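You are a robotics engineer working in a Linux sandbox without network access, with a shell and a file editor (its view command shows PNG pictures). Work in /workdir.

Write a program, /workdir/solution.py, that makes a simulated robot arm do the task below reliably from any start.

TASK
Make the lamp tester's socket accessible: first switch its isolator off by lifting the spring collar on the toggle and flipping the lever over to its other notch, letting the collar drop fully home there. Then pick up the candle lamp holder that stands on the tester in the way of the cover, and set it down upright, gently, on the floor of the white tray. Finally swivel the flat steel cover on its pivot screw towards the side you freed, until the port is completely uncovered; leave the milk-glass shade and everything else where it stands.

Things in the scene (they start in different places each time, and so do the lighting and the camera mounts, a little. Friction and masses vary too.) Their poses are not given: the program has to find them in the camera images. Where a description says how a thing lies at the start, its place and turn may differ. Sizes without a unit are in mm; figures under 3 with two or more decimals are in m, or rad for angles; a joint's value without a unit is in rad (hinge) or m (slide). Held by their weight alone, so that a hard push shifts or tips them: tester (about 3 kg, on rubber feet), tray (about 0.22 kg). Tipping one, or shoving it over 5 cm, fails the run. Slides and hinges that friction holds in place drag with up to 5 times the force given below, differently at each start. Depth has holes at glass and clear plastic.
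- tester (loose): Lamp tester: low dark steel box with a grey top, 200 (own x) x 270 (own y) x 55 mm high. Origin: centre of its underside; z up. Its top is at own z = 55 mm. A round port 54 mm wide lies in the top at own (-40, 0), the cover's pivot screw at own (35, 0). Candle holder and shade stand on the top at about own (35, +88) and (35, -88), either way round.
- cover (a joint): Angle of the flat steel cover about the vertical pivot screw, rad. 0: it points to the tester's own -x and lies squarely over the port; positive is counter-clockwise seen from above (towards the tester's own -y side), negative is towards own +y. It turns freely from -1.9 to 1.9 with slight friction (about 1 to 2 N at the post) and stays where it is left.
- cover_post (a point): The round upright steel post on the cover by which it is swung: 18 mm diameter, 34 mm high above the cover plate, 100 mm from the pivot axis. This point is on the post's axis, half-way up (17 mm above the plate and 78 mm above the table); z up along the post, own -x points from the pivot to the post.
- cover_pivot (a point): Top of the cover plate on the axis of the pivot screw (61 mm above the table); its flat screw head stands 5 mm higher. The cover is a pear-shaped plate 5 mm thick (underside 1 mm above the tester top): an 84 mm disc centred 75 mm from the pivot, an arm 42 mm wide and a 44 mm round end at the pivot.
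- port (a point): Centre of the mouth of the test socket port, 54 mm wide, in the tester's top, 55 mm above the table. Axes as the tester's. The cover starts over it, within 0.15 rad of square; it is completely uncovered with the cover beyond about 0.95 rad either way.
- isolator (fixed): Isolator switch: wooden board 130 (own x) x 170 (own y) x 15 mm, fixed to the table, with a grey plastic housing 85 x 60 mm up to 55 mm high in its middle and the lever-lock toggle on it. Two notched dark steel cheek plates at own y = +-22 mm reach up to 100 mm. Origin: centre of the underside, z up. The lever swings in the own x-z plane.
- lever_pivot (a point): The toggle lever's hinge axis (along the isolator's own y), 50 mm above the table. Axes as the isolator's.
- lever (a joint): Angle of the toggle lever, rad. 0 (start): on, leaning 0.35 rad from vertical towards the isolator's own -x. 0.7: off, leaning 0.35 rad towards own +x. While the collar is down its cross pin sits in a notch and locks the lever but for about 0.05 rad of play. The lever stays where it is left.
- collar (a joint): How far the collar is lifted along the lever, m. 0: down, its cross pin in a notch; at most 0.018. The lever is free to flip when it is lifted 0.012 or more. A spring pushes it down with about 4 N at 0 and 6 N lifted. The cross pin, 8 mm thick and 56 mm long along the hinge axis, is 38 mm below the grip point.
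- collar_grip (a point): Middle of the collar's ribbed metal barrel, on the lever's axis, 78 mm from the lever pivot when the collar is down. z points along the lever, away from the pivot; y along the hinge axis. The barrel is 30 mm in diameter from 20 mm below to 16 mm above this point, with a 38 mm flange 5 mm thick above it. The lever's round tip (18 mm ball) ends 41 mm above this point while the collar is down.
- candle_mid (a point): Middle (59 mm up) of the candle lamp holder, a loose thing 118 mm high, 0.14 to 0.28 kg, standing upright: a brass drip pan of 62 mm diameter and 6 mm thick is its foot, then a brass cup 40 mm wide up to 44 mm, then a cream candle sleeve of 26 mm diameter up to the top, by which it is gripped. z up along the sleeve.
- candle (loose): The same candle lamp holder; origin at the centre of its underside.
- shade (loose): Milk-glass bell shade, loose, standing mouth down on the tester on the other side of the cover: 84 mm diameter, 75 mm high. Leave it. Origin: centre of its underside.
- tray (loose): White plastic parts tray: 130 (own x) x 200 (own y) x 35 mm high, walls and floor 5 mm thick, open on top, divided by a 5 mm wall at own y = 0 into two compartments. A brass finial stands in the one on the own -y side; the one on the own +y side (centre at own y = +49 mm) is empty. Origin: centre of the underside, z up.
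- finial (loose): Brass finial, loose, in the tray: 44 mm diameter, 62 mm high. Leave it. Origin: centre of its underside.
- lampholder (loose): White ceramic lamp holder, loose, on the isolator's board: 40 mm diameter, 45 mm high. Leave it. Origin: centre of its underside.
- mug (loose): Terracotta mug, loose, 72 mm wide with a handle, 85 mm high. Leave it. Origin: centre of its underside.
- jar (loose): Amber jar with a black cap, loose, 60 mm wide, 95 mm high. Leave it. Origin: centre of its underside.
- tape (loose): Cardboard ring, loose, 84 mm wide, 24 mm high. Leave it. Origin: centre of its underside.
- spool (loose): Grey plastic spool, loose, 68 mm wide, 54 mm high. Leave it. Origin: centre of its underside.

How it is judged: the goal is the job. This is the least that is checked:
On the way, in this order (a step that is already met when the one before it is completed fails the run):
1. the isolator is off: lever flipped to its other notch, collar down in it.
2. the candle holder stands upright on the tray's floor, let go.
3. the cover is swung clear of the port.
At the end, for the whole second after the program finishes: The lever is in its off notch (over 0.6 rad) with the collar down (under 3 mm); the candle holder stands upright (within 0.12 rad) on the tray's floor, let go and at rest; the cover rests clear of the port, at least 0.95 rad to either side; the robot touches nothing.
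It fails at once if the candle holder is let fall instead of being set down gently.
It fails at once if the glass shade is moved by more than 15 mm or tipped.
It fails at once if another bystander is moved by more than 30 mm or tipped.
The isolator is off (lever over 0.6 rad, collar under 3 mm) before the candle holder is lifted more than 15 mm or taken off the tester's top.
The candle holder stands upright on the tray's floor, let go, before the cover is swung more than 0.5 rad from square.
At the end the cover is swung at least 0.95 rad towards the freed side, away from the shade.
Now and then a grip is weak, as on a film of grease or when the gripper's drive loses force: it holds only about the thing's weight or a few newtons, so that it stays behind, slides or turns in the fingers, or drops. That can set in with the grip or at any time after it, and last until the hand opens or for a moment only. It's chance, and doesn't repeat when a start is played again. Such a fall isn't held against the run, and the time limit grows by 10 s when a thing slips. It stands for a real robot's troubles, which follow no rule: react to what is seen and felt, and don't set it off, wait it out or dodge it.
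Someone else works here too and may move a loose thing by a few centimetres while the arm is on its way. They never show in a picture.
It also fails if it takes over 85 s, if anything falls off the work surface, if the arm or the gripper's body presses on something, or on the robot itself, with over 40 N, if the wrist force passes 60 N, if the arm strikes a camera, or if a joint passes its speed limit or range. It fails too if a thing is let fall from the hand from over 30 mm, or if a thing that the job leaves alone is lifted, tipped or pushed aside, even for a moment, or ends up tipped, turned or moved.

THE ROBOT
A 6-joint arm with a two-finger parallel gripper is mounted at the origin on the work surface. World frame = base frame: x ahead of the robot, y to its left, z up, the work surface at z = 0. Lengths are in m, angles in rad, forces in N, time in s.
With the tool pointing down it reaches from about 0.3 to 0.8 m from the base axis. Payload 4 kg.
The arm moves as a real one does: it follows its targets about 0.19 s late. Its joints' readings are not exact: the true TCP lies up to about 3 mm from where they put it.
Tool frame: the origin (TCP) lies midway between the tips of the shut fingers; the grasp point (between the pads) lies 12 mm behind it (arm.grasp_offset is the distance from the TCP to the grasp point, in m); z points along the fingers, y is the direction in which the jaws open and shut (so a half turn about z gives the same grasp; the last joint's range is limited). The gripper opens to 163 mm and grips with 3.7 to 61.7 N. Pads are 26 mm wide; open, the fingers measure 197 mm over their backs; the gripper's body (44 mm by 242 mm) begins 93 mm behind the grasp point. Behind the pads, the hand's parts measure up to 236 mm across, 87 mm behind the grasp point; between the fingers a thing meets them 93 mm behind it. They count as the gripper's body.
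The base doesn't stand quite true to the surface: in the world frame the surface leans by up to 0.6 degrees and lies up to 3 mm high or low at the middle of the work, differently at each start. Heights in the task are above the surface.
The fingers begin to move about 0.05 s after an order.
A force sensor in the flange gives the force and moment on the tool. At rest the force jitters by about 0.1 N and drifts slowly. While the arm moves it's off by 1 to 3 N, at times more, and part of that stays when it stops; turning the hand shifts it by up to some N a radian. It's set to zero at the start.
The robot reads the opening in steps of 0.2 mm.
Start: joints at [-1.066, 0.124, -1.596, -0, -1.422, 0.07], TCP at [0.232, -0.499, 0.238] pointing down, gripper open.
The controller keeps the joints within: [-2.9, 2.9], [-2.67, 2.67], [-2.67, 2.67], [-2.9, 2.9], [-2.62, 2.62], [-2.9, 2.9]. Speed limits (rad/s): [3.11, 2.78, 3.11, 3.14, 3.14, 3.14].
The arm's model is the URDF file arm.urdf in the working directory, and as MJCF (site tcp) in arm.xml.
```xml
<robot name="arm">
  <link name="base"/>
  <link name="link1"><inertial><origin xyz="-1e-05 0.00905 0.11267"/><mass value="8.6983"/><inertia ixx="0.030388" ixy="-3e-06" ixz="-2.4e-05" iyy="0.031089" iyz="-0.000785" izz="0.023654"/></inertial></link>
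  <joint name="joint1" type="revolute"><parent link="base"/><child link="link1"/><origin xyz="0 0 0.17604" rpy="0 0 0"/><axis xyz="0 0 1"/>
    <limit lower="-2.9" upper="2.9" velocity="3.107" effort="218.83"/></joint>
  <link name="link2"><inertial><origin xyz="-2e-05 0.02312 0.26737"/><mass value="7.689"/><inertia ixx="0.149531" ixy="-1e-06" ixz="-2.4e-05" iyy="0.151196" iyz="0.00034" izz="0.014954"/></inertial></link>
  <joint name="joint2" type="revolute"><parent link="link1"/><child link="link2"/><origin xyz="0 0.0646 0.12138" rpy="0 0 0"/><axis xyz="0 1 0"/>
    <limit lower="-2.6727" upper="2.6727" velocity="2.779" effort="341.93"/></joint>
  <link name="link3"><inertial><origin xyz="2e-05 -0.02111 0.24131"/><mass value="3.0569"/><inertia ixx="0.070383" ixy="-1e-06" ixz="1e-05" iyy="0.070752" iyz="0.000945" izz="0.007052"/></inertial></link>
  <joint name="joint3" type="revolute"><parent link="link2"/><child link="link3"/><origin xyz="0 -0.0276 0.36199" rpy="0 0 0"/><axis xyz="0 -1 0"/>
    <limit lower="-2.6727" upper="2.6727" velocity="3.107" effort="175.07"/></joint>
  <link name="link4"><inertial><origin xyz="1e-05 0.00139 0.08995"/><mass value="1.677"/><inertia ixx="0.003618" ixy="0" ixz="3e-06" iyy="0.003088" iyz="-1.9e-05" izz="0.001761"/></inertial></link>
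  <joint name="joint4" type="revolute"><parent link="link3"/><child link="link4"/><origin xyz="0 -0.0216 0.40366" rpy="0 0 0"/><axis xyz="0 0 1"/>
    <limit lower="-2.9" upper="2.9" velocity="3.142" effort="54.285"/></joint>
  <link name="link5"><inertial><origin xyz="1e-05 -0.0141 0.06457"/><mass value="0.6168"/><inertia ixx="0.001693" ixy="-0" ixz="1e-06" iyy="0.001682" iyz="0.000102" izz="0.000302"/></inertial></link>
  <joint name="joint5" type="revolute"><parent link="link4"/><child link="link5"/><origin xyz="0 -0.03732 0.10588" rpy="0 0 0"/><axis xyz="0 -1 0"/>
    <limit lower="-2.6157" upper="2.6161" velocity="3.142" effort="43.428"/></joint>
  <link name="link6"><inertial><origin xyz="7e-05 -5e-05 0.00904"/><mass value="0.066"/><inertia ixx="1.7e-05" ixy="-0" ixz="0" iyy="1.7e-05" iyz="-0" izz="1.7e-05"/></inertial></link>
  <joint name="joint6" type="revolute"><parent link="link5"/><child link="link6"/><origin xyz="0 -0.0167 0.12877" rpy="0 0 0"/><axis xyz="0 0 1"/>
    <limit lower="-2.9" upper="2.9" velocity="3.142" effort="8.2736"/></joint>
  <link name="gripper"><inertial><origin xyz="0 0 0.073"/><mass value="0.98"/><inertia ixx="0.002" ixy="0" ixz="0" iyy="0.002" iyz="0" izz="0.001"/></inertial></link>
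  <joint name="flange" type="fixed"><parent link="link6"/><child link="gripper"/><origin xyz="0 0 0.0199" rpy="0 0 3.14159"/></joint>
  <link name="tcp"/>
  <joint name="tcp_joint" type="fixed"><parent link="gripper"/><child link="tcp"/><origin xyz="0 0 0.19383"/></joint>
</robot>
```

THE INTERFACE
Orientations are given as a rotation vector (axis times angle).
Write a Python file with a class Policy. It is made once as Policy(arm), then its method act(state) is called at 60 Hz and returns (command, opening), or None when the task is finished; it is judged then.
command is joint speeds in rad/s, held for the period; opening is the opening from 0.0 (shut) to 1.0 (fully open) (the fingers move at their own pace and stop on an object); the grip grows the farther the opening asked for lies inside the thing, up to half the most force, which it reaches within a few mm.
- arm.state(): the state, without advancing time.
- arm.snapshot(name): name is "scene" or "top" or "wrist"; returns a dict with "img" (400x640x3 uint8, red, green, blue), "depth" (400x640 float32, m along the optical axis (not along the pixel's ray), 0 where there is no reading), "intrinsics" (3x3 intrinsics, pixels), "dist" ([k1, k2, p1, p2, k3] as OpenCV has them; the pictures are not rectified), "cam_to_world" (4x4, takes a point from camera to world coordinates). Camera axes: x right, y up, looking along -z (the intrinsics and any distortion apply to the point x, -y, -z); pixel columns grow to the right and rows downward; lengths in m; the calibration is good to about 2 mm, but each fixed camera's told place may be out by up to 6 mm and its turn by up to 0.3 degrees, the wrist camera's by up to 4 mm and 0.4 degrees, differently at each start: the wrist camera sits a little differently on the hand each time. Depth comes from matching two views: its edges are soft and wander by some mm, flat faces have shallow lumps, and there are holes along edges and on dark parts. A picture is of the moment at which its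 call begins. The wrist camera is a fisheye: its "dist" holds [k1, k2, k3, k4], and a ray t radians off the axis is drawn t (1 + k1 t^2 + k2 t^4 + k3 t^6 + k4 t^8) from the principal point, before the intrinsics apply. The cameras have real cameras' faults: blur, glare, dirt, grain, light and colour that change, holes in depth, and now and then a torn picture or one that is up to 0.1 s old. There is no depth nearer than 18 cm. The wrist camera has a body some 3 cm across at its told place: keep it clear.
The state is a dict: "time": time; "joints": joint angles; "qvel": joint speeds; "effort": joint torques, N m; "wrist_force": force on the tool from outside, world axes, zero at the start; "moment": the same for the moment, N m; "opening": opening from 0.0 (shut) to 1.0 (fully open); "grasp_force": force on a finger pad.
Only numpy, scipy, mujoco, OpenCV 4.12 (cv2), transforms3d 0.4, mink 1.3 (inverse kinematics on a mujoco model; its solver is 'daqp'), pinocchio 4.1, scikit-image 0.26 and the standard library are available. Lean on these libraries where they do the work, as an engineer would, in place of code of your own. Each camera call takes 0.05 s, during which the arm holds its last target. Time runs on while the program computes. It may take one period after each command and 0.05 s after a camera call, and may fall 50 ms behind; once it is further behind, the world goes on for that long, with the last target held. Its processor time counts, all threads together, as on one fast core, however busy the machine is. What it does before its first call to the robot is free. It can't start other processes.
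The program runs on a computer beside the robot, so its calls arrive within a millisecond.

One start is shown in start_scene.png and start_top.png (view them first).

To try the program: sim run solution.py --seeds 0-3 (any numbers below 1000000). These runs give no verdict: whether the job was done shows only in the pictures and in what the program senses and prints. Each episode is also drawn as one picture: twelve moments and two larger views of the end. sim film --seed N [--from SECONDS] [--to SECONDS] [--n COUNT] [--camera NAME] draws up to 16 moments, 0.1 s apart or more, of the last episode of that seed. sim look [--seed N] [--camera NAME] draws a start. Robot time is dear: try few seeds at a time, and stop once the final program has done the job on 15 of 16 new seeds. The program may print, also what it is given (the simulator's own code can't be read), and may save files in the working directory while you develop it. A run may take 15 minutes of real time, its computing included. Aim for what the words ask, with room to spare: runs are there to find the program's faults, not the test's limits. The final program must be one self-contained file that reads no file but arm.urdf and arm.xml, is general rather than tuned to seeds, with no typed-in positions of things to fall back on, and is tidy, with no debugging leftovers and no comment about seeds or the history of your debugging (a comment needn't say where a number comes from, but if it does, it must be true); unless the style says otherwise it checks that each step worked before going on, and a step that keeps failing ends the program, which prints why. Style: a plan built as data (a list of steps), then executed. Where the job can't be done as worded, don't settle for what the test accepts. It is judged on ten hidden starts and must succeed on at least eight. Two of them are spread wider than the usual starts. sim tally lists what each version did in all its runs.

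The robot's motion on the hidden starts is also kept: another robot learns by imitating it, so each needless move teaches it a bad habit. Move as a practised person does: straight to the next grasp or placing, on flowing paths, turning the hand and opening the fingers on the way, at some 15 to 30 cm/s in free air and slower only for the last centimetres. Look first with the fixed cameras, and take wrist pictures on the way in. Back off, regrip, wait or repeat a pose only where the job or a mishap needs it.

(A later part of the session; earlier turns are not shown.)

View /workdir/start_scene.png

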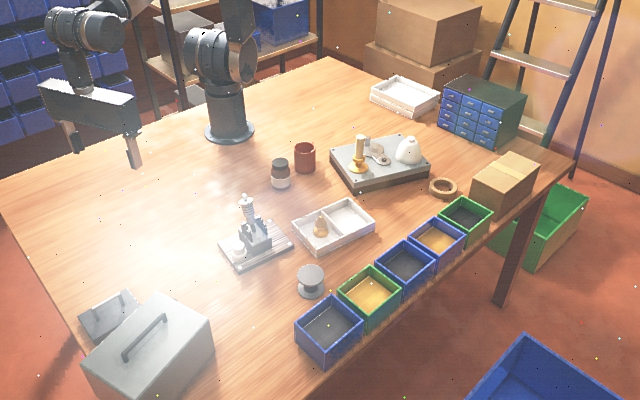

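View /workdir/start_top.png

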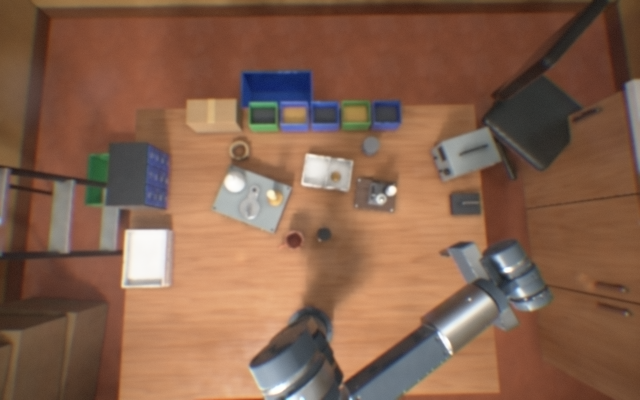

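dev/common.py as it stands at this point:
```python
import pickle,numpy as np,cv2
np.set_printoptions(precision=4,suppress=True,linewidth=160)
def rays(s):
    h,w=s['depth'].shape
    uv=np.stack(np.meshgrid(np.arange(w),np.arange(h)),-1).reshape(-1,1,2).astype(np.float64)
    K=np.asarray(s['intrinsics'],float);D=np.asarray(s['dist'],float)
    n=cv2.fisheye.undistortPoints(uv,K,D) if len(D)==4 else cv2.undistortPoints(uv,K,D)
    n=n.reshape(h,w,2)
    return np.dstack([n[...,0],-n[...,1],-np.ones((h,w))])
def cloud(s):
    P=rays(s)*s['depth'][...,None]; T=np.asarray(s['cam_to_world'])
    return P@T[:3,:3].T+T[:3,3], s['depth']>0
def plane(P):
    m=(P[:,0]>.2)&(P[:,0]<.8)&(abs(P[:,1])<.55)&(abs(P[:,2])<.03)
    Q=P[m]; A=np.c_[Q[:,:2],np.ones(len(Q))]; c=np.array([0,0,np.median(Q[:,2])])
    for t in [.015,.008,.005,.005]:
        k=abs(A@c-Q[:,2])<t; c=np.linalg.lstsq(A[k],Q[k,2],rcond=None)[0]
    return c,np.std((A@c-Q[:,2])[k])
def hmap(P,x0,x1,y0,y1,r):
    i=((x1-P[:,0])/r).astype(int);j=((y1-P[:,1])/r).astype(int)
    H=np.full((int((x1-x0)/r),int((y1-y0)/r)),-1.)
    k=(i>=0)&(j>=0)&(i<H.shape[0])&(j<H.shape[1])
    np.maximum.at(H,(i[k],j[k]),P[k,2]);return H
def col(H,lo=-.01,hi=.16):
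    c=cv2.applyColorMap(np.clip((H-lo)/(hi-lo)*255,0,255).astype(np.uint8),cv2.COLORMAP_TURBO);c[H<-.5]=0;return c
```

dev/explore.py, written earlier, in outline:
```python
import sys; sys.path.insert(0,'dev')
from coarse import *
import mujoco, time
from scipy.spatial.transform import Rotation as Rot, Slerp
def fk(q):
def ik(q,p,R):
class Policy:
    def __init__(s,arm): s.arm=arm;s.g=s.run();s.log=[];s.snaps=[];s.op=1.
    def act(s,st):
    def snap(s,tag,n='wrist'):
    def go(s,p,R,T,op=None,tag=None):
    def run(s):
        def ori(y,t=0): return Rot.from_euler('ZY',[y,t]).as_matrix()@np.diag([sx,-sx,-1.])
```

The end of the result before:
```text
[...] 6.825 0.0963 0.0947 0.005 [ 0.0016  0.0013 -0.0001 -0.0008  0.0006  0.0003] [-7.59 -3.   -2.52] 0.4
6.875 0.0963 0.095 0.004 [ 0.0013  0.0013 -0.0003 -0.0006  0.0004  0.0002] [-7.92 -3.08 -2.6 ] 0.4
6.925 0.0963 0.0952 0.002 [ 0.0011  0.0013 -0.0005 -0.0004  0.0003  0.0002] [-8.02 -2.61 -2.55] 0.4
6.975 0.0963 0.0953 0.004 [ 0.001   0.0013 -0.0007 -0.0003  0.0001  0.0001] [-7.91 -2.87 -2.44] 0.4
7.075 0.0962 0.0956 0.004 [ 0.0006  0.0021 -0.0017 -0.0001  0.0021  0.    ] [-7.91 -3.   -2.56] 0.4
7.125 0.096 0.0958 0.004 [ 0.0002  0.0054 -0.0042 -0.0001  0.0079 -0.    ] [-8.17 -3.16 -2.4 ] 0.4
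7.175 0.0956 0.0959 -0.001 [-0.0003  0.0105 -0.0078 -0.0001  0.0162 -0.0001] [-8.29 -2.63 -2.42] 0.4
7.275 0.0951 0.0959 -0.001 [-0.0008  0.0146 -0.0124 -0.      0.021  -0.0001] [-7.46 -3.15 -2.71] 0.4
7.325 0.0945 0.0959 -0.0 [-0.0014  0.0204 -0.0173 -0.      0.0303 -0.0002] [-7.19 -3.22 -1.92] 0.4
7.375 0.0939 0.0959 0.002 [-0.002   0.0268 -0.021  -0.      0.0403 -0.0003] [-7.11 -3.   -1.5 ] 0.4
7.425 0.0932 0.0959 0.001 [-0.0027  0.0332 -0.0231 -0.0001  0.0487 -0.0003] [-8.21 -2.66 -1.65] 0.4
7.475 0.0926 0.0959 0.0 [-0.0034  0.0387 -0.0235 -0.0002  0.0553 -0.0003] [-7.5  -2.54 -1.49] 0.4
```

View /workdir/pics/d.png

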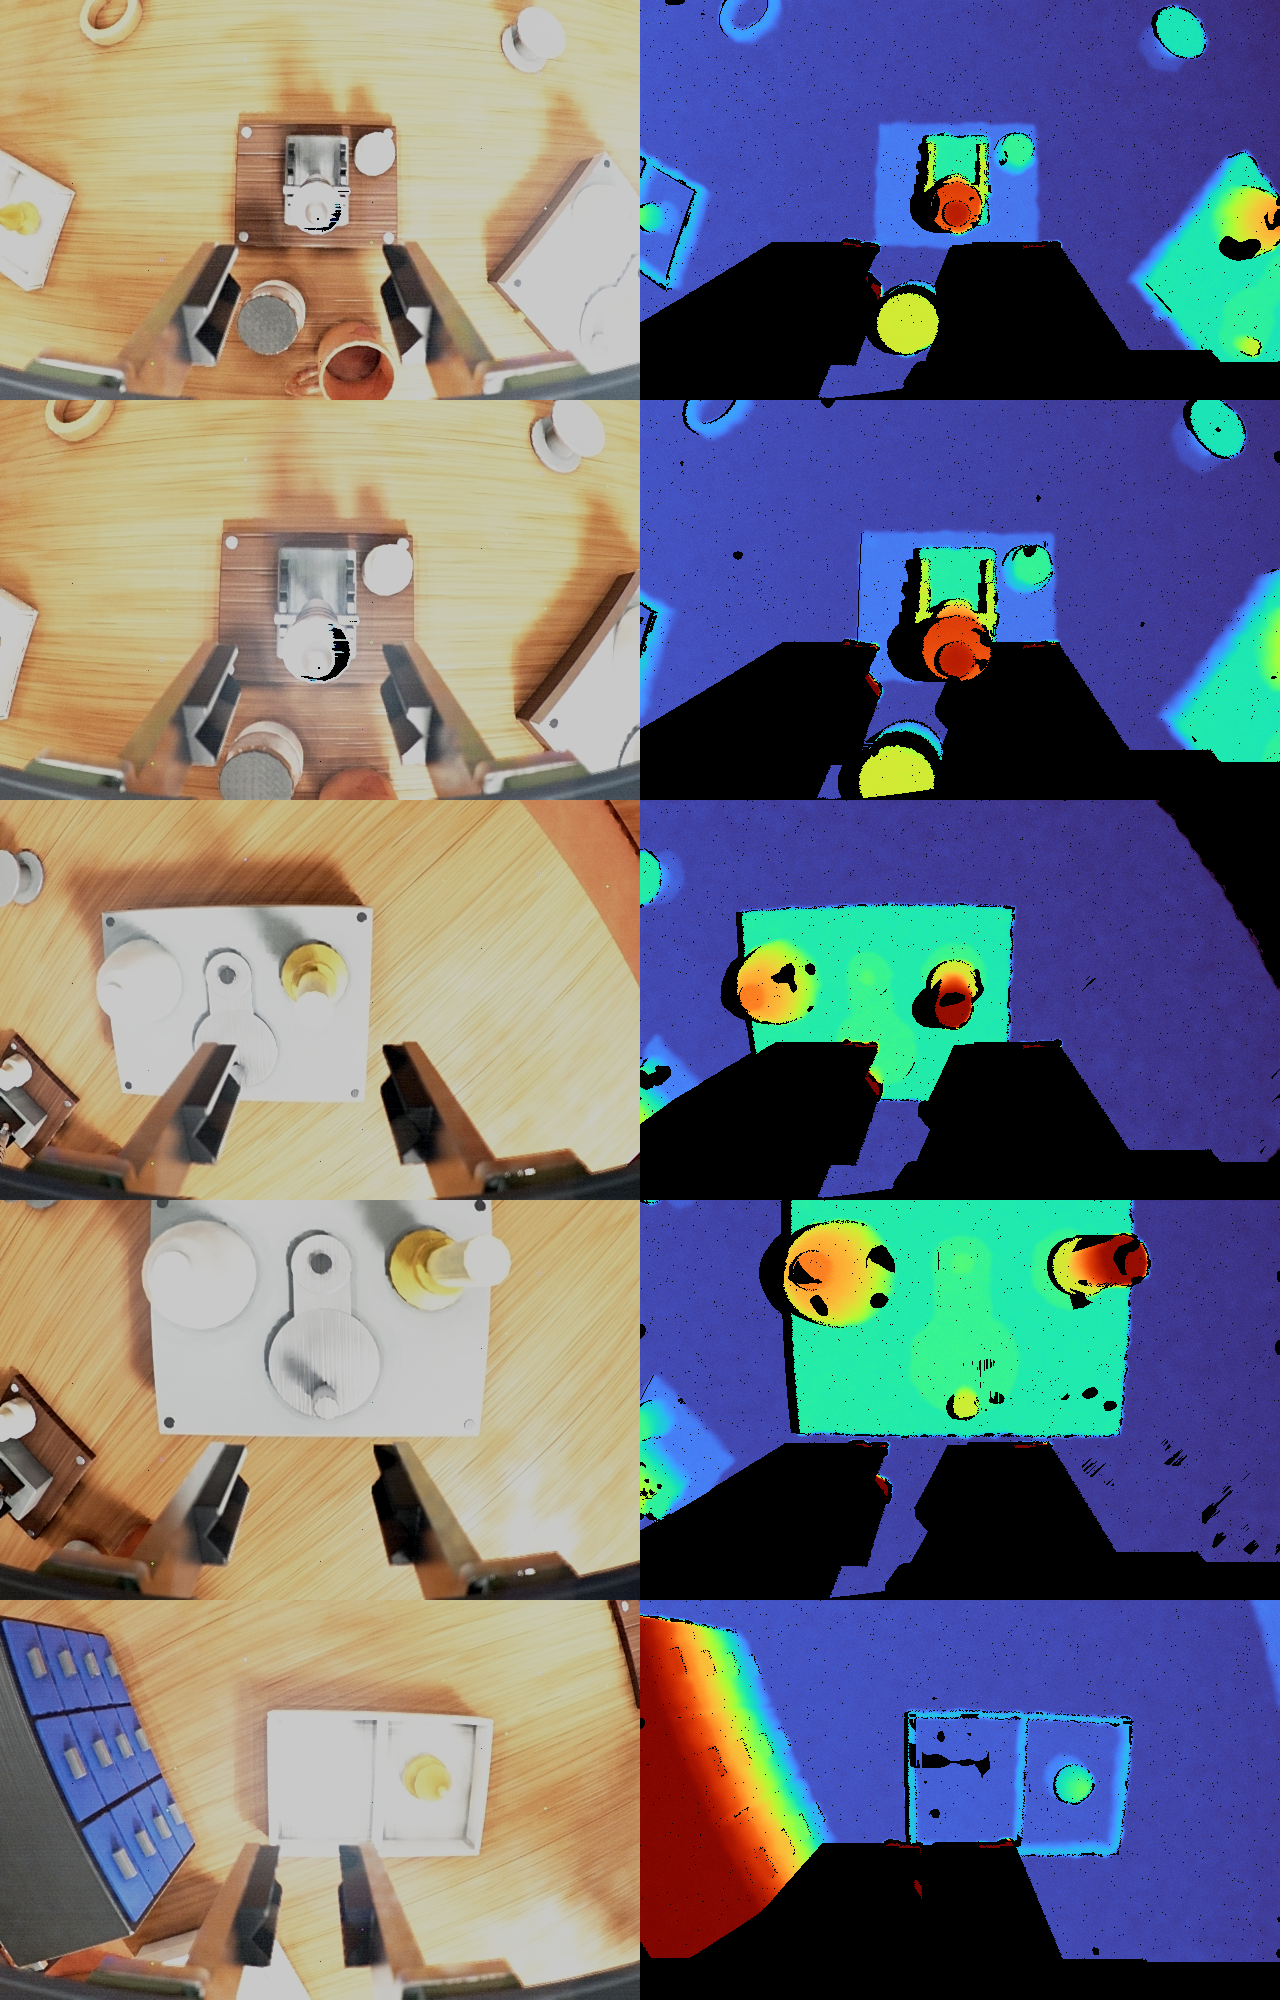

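```bash
cd /workdir; cat > dev/v5.py <<'E'
from common import *
import glob,sys
rows=[]
for f in sorted(glob.glob(f'data/e1/0*.pkl')):
  tag,st,s=pickle.load(open(f,'rb'))
  if tag in ['iso2','tray1','tray2','post2']:
    rows.append(cv2.resize(s['img'][150:,120:500,::-1],None,fx=2.5,fy=2.5,interpolation=cv2.INTER_CUBIC))
cv2.imwrite('pics/d.png',np.vstack([np.hstack(rows[:2]),np.hstack(rows[2:])]))
from explore import fk,Rot
for e in 'e0','e1':
  log,o=pickle.load(open(f'data/{e}/log.pkl','rb'))
  A=[];F=[];V=[]
  for i,(st,q,op) in enumerate(log):
    p,R=fk(st['joints']);A.append(np.hstack([R,np.eye(3)]));F.append(st['wrist_force']);V.append(np.abs(st['qvel']).max())
    if V[-1]<.01 and i%5==0 and i>10: print(round(st['time'],2),st['wrist_force'].round(2),(R.T@st['wrist_force']).round(2),st['joints'].round(2),((fk(q)[0]-p)*1000).round(1))
  A=np.vstack(A);F=np.hstack(F);c=np.linalg.lstsq(A,F,rcond=None)[0];print(c,np.std(A@c-F))
  for f in sorted(glob.glob(f'data/{e}/0*.pkl'))[:8]:
    tag,st,s=pickle.load(open(f,'rb'));p,R=fk(st['joints']);T=s['cam_to_world'];print(tag,R.T@(T[:3,3]-p))
E
python dev/v5.py
```

View /workdir/pics/d.png

```text
6.83 [-7.59 -3.   -2.52] [-7.99  3.01 -0.24] [ 0.09 -0.49 -2.14 -0.04 -1.14  0.11] [ 0.1  0.5 -0.6]
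6.91 [-8.15 -2.71 -2.49] [-8.5   2.72 -0.46] [ 0.1  -0.49 -2.14 -0.04 -1.14  0.11] [-0.1  0.4 -0.8]
6.99 [-7.66 -2.87 -2.41] [-8.01  2.88 -0.38] [ 0.1  -0.49 -2.14 -0.04 -1.14  0.11] [-0.2  0.3 -1.1]
7.12 [-8.17 -3.16 -2.4 ] [-8.49  3.17 -0.56] [ 0.1  -0.49 -2.14 -0.04 -1.14  0.11] [ 0.8  0.2 -4.2]
8.44 [-8.13 -2.99 -1.73] [-8.23  2.99 -1.19] [ 0.09 -0.36 -2.2  -0.04 -0.95  0.11] [-1.4 -0.1 -0.2]
8.53 [-8.05 -3.14 -1.7 ] [-8.14  3.14 -1.19] [ 0.09 -0.36 -2.2  -0.04 -0.95  0.11] [-4.3 -0.1  7.8]
12.26 [-2.81  0.96 -0.38] [-2.67  1.31  0.37] [-0.82  0.18 -1.47  0.   -1.49 -0.04] [-0.4 -0.3 -1.2]
12.39 [-3.04  0.87 -0.22] [-2.77  1.54  0.22] [-0.82  0.18 -1.47  0.   -1.49 -0.04] [-0.4  0.  -1.7]
12.47 [-3.18  0.91  0.11] [-2.89  1.6  -0.11] [-0.82  0.18 -1.47  0.   -1.49 -0.04] [-0.3  0.1 -6.2]
13.57 [-3.5   0.3   0.13] [-2.69  2.26 -0.14] [-0.82  0.21 -1.57 -0.   -1.36 -0.04] [-0.6  0.7 -1.5]
13.71 [-3.41  0.11  0.38] [-2.49  2.33 -0.39] [-0.82  0.21 -1.57 -0.   -1.36 -0.04] [-0.7  4.6 -1.2]
15.03 [-3.08 -0.32 -0.12] [-1.95  2.41  0.12] [-0.65 -0.07 -1.87 -0.   -1.34  0.14] [-0.6  1.2 -0.9]
15.11 [-2.94 -0.12  0.1 ] [-1.99  2.17 -0.1 ] [-0.64 -0.07 -1.87 -0.   -1.34  0.14] [-0.5  0.9 -5.4]
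16.21 [-3.2   0.3   0.05] [-2.48  2.05 -0.05] [-0.64 -0.01 -1.95 -0.   -1.2   0.14] [-0.8  0.7 -1.5]
16.34 [-3.13  0.22  0.16] [-2.37  2.06 -0.16] [-0.64 -0.01 -1.95 -0.   -1.2   0.14] [-0.7  0.6  3. ]
16.43 [-3.15  0.35  0.35] [-2.47  1.98 -0.35] [-0.64 -0.01 -1.95 -0.   -1.2   0.14] [-0.7  0.6 14.5]
21.56 [-5.74 -0.51 -0.29] [-5.1   2.67  0.28] [ 0.77  0.59 -1.24 -0.   -1.3   1.16] [-0.6 -0.6 -1.6]
21.64 [-5.67 -0.51 -0.47] [-5.04  2.64  0.46] [ 0.77  0.59 -1.24 -0.   -1.3   1.16] [-0.8 -0.8 -1.6]
[-6.0611 -4.9288  1.3249 -2.2632 -7.8426  1.1509] 0.7007126438917977
iso1_mv [ 0.0782  0.0053 -0.1735]
iso1_mv [ 0.0781  0.0053 -0.1739]
iso1_mv [ 0.0781  0.0053 -0.1739]
iso1_mv [ 0.0781  0.0053 -0.1739]
iso1_mv [ 0.0781  0.0053 -0.1739]
iso1_mv [ 0.0781  0.0053 -0.1739]
iso1_mv [ 0.0781  0.0053 -0.1739]
iso1_mv [ 0.0781  0.0053 -0.1739]
6.52 [-0.09  4.29  1.43] [-0.63 -4.12 -1.76] [-0.88 -0.13 -1.83  0.22 -1.16 -0.68] [-0.1  0.5 -0.9]
6.6 [0.38 4.71 1.25] [-0.37 -4.65 -1.47] [-0.88 -0.13 -1.83  0.22 -1.16 -0.68] [-0.2  0.5 -0.9]
6.68 [0.12 4.49 1.22] [-0.56 -4.37 -1.51] [-0.88 -0.13 -1.83  0.22 -1.16 -0.68] [-0.2  0.4 -1. ]
6.82 [0.2  4.66 1.29] [-0.5  -4.56 -1.56] [-0.88 -0.13 -1.83  0.22 -1.16 -0.68] [ 0.9  0.1 -4.1]
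8.0 [0.7  4.58 2.33] [ 0.33 -4.6  -2.37] [-0.85 -0.02 -1.88  0.23 -1.   -0.68] [-0.3  0.6 -1.5]
8.13 [0.7  4.63 2.07] [ 0.22 -4.65 -2.13] [-0.85 -0.02 -1.88  0.23 -1.   -0.68] [-1.   0.8 -0.1]
8.22 [0.7  4.7  1.95] [ 0.17 -4.72 -2.02] [-0.85 -0.02 -1.88  0.23 -1.   -0.68] [-3.8  1.5  7.9]
12.08 [ 2.29  3.94 -0.32] [ 1.76 -4.2   0.32] [ 0.11  0.4  -1.21 -0.   -1.53  0.24] [-0.2  0.4 -1.9]
12.17 [ 2.09  4.25 -0.35] [ 1.52 -4.48  0.36] [ 0.11  0.4  -1.21 -0.   -1.53  0.24] [-0.3  0.2 -6.3]
13.27 [2.19 5.14 0.54] [ 1.5  -5.39 -0.53] [ 0.11  0.42 -1.32  0.   -1.4   0.24] [-0.9 -0.2 -1.5]
13.4 [2.18 4.62 0.89] [ 1.56 -4.87 -0.88] [ 0.11  0.42 -1.32  0.   -1.4   0.24] [-4.  -2.4 -1.2]
15.82 [ 1.98  5.04 -0.11] [ 1.3  -5.26  0.12] [-0.    0.17 -1.76  0.   -1.21  0.13] [-0.9 -0.1 -1.6]
15.9 [1.76 5.04 0.2 ] [ 1.09 -5.23 -0.2 ] [-0.    0.17 -1.76  0.   -1.21  0.13] [-1.1 -0.  -1.6]
16.03 [0.97 4.79 0.21] [ 0.34 -4.88 -0.21] [-0.    0.17 -1.76  0.   -1.21  0.13] [-0.9 -0.1  3. ]
16.12 [1.48 4.93 0.18] [ 0.82 -5.08 -0.17] [-0.    0.17 -1.76  0.   -1.21  0.13] [-0.9 -0.1 14.4]
19.77 [ 1.7   4.84 -0.44] [ 1.7  -4.84  0.45] [ 0.6   0.28 -1.45  0.   -1.41  0.6 ] [-0.4  0.2 -0.8]
19.85 [ 1.78  4.8  -0.09] [ 1.78 -4.8   0.09] [ 0.6   0.28 -1.45  0.   -1.41  0.6 ] [-0.4  0.1 -0.9]
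19.93 [1.75 4.76 0.01] [ 1.75 -4.76 -0.  ] [ 0.6   0.28 -1.45  0.   -1.41  0.6 ] [-0.5 -0.  -1.1]
20.07 [1.41 4.69 0.01] [ 1.41 -4.69  0.  ] [ 0.6   0.28 -1.45 -0.   -1.41  0.6 ] [-0.5 -0.1 -2.2]
20.15 [ 1.62  4.81 -0.27] [ 1.62 -4.81  0.28] [ 0.6   0.28 -1.45 -0.   -1.41  0.6 ] [-0.5 -0.1 -8.3]
21.33 [2.29 5.63 0.36] [ 2.29 -5.63 -0.34] [ 0.6   0.35 -1.57 -0.   -1.22  0.6 ] [-1.  -0.6 -1.7]
[ 5.2357 -0.7513 -4.6601 -3.0637  4.5521 -4.5844] 0.5913473414000019
iso1_mv [ 0.0781  0.0053 -0.1739]
iso1_mv [ 0.0781  0.0053 -0.1739]
iso1_mv [ 0.0781  0.0053 -0.1739]
iso1_mv [ 0.0781  0.0053 -0.1739]
iso1_mv [ 0.0781  0.0053 -0.1739]
iso1_mv [ 0.0781  0.0053 -0.1739]
iso1_mv [ 0.0781  0.0053 -0.1739]
iso1_mv [ 0.0781  0.0053 -0.1739]
```

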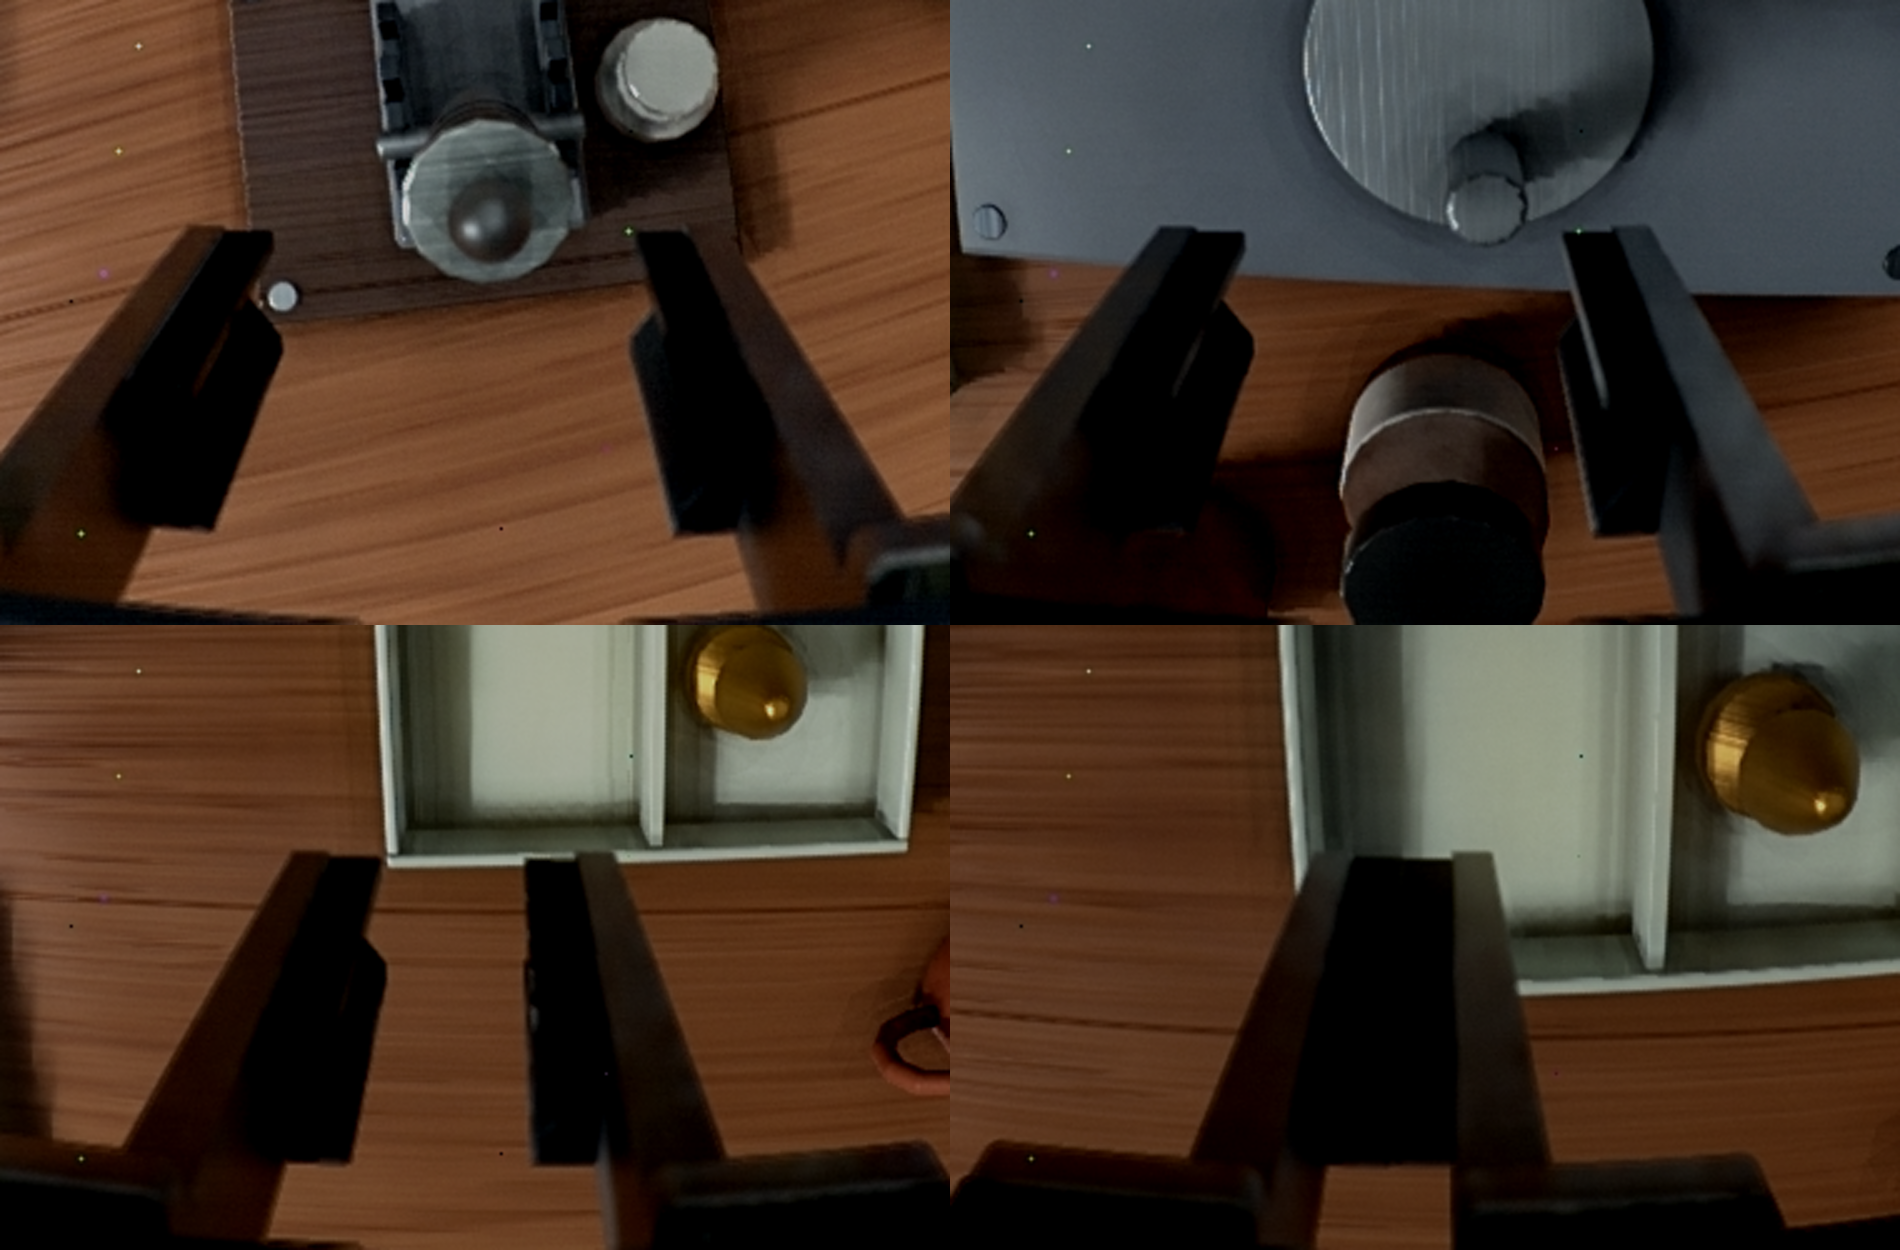

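```bash
cd /workdir; cat > dev/v6.py <<'E'
from common import *
import glob,sys,time
cv2.setNumThreads(1)
log,o=pickle.load(open(f'data/e0/log.pkl','rb'))
def views(Q,half):
    out=[]
    for a,b in (0,2),(1,2),(0,1):
        im=np.zeros((600,600,3),np.uint8);sc=300/half
        u=(300+Q[:,a]*sc).astype(int);v=(580-Q[:,b]*sc if b==2 else 300-Q[:,b]*sc).astype(int)
        for g in np.arange(-.2,.2,.02):
            im[:,np.clip(int(300+g*sc),0,599)]=50;im[np.clip(int((580 if b==2 else 300)-g*sc),0,599)]=50
        k=(u>=0)&(u<600)&(v>=0)&(v<600);im[v[k],u[k]]=col(Q[k,2][:,None],-.02,.18)[:,0];out.append(im)
    return np.hstack(out)
rows=[]
for tg,key,half,off in ('iso','iso',.1,(0,0)),('can','tp',.1,(.035,-.088)),('tray','tray',.12,(0,0)):
  Qs=[]
  for f in sorted(glob.glob(f'data/e0/0*.pkl')):
    tag,st,s=pickle.load(open(f,'rb'))
    if tag in(tg+'1',tg+'2'):
        P,m=cloud(s);P=P[m];c,sd=plane(P[::7]);print(tag,c,sd);P[:,2]-=P[:,:2]@c[:2]+c[2]
        b=o[key][0];P[:,:2]-=b[1:3];cc,ss=np.cos(b[3]),np.sin(b[3]);P[:,:2]=P[:,:2]@np.array([[cc,-ss],[ss,cc]])-off
        Qs.append(P[(abs(P[:,:2])<half).all(1)])
  rows.append(views(np.vstack(Qs),half))
cv2.imwrite('pics/d.png',np.vstack(rows))
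for sh,t in ((140,250),65),((105,190),45),((90,90),61):
  H=np.random.rand(*sh).astype('f');T=np.random.rand(t,t).astype('f')
  t0=time.process_time()
  for i in range(50):cv2.matchTemplate(H,T,cv2.TM_CCORR)
  print(sh,(time.process_time()-t0)/50)
d=pickle.load(open('data/s0.pkl','rb'));P,m=cloud(d['top']);P=P[m];print(np.percentile(P[(abs(P[:,0]-.62)<.08)&(abs(P[:,1]-.68)<.05),2],[50,90]))
E
python dev/v6.py
```

View /workdir/pics/d.png

```text
iso1 [-0.0012  0.0126  0.004 ] 0.001072164668719962
iso2 [-0.001   0.0123  0.0039] 0.0008996414565154069
can1 [0.0028 0.0098 0.0045] 0.0010130935175550464
can2 [0.0029 0.0097 0.0045] 0.0009191294585062318
tray1 [ 0.0013  0.0152 -0.0004] 0.0017941793003970116
tray2 [-0.0017  0.0161  0.0011] 0.0019388011084747476
(140, 250) 0.0005269781800000039
(105, 190) 0.0002231241799999939
(90, 90) 0.0025853315799999966
[0.1784 0.1822]
```

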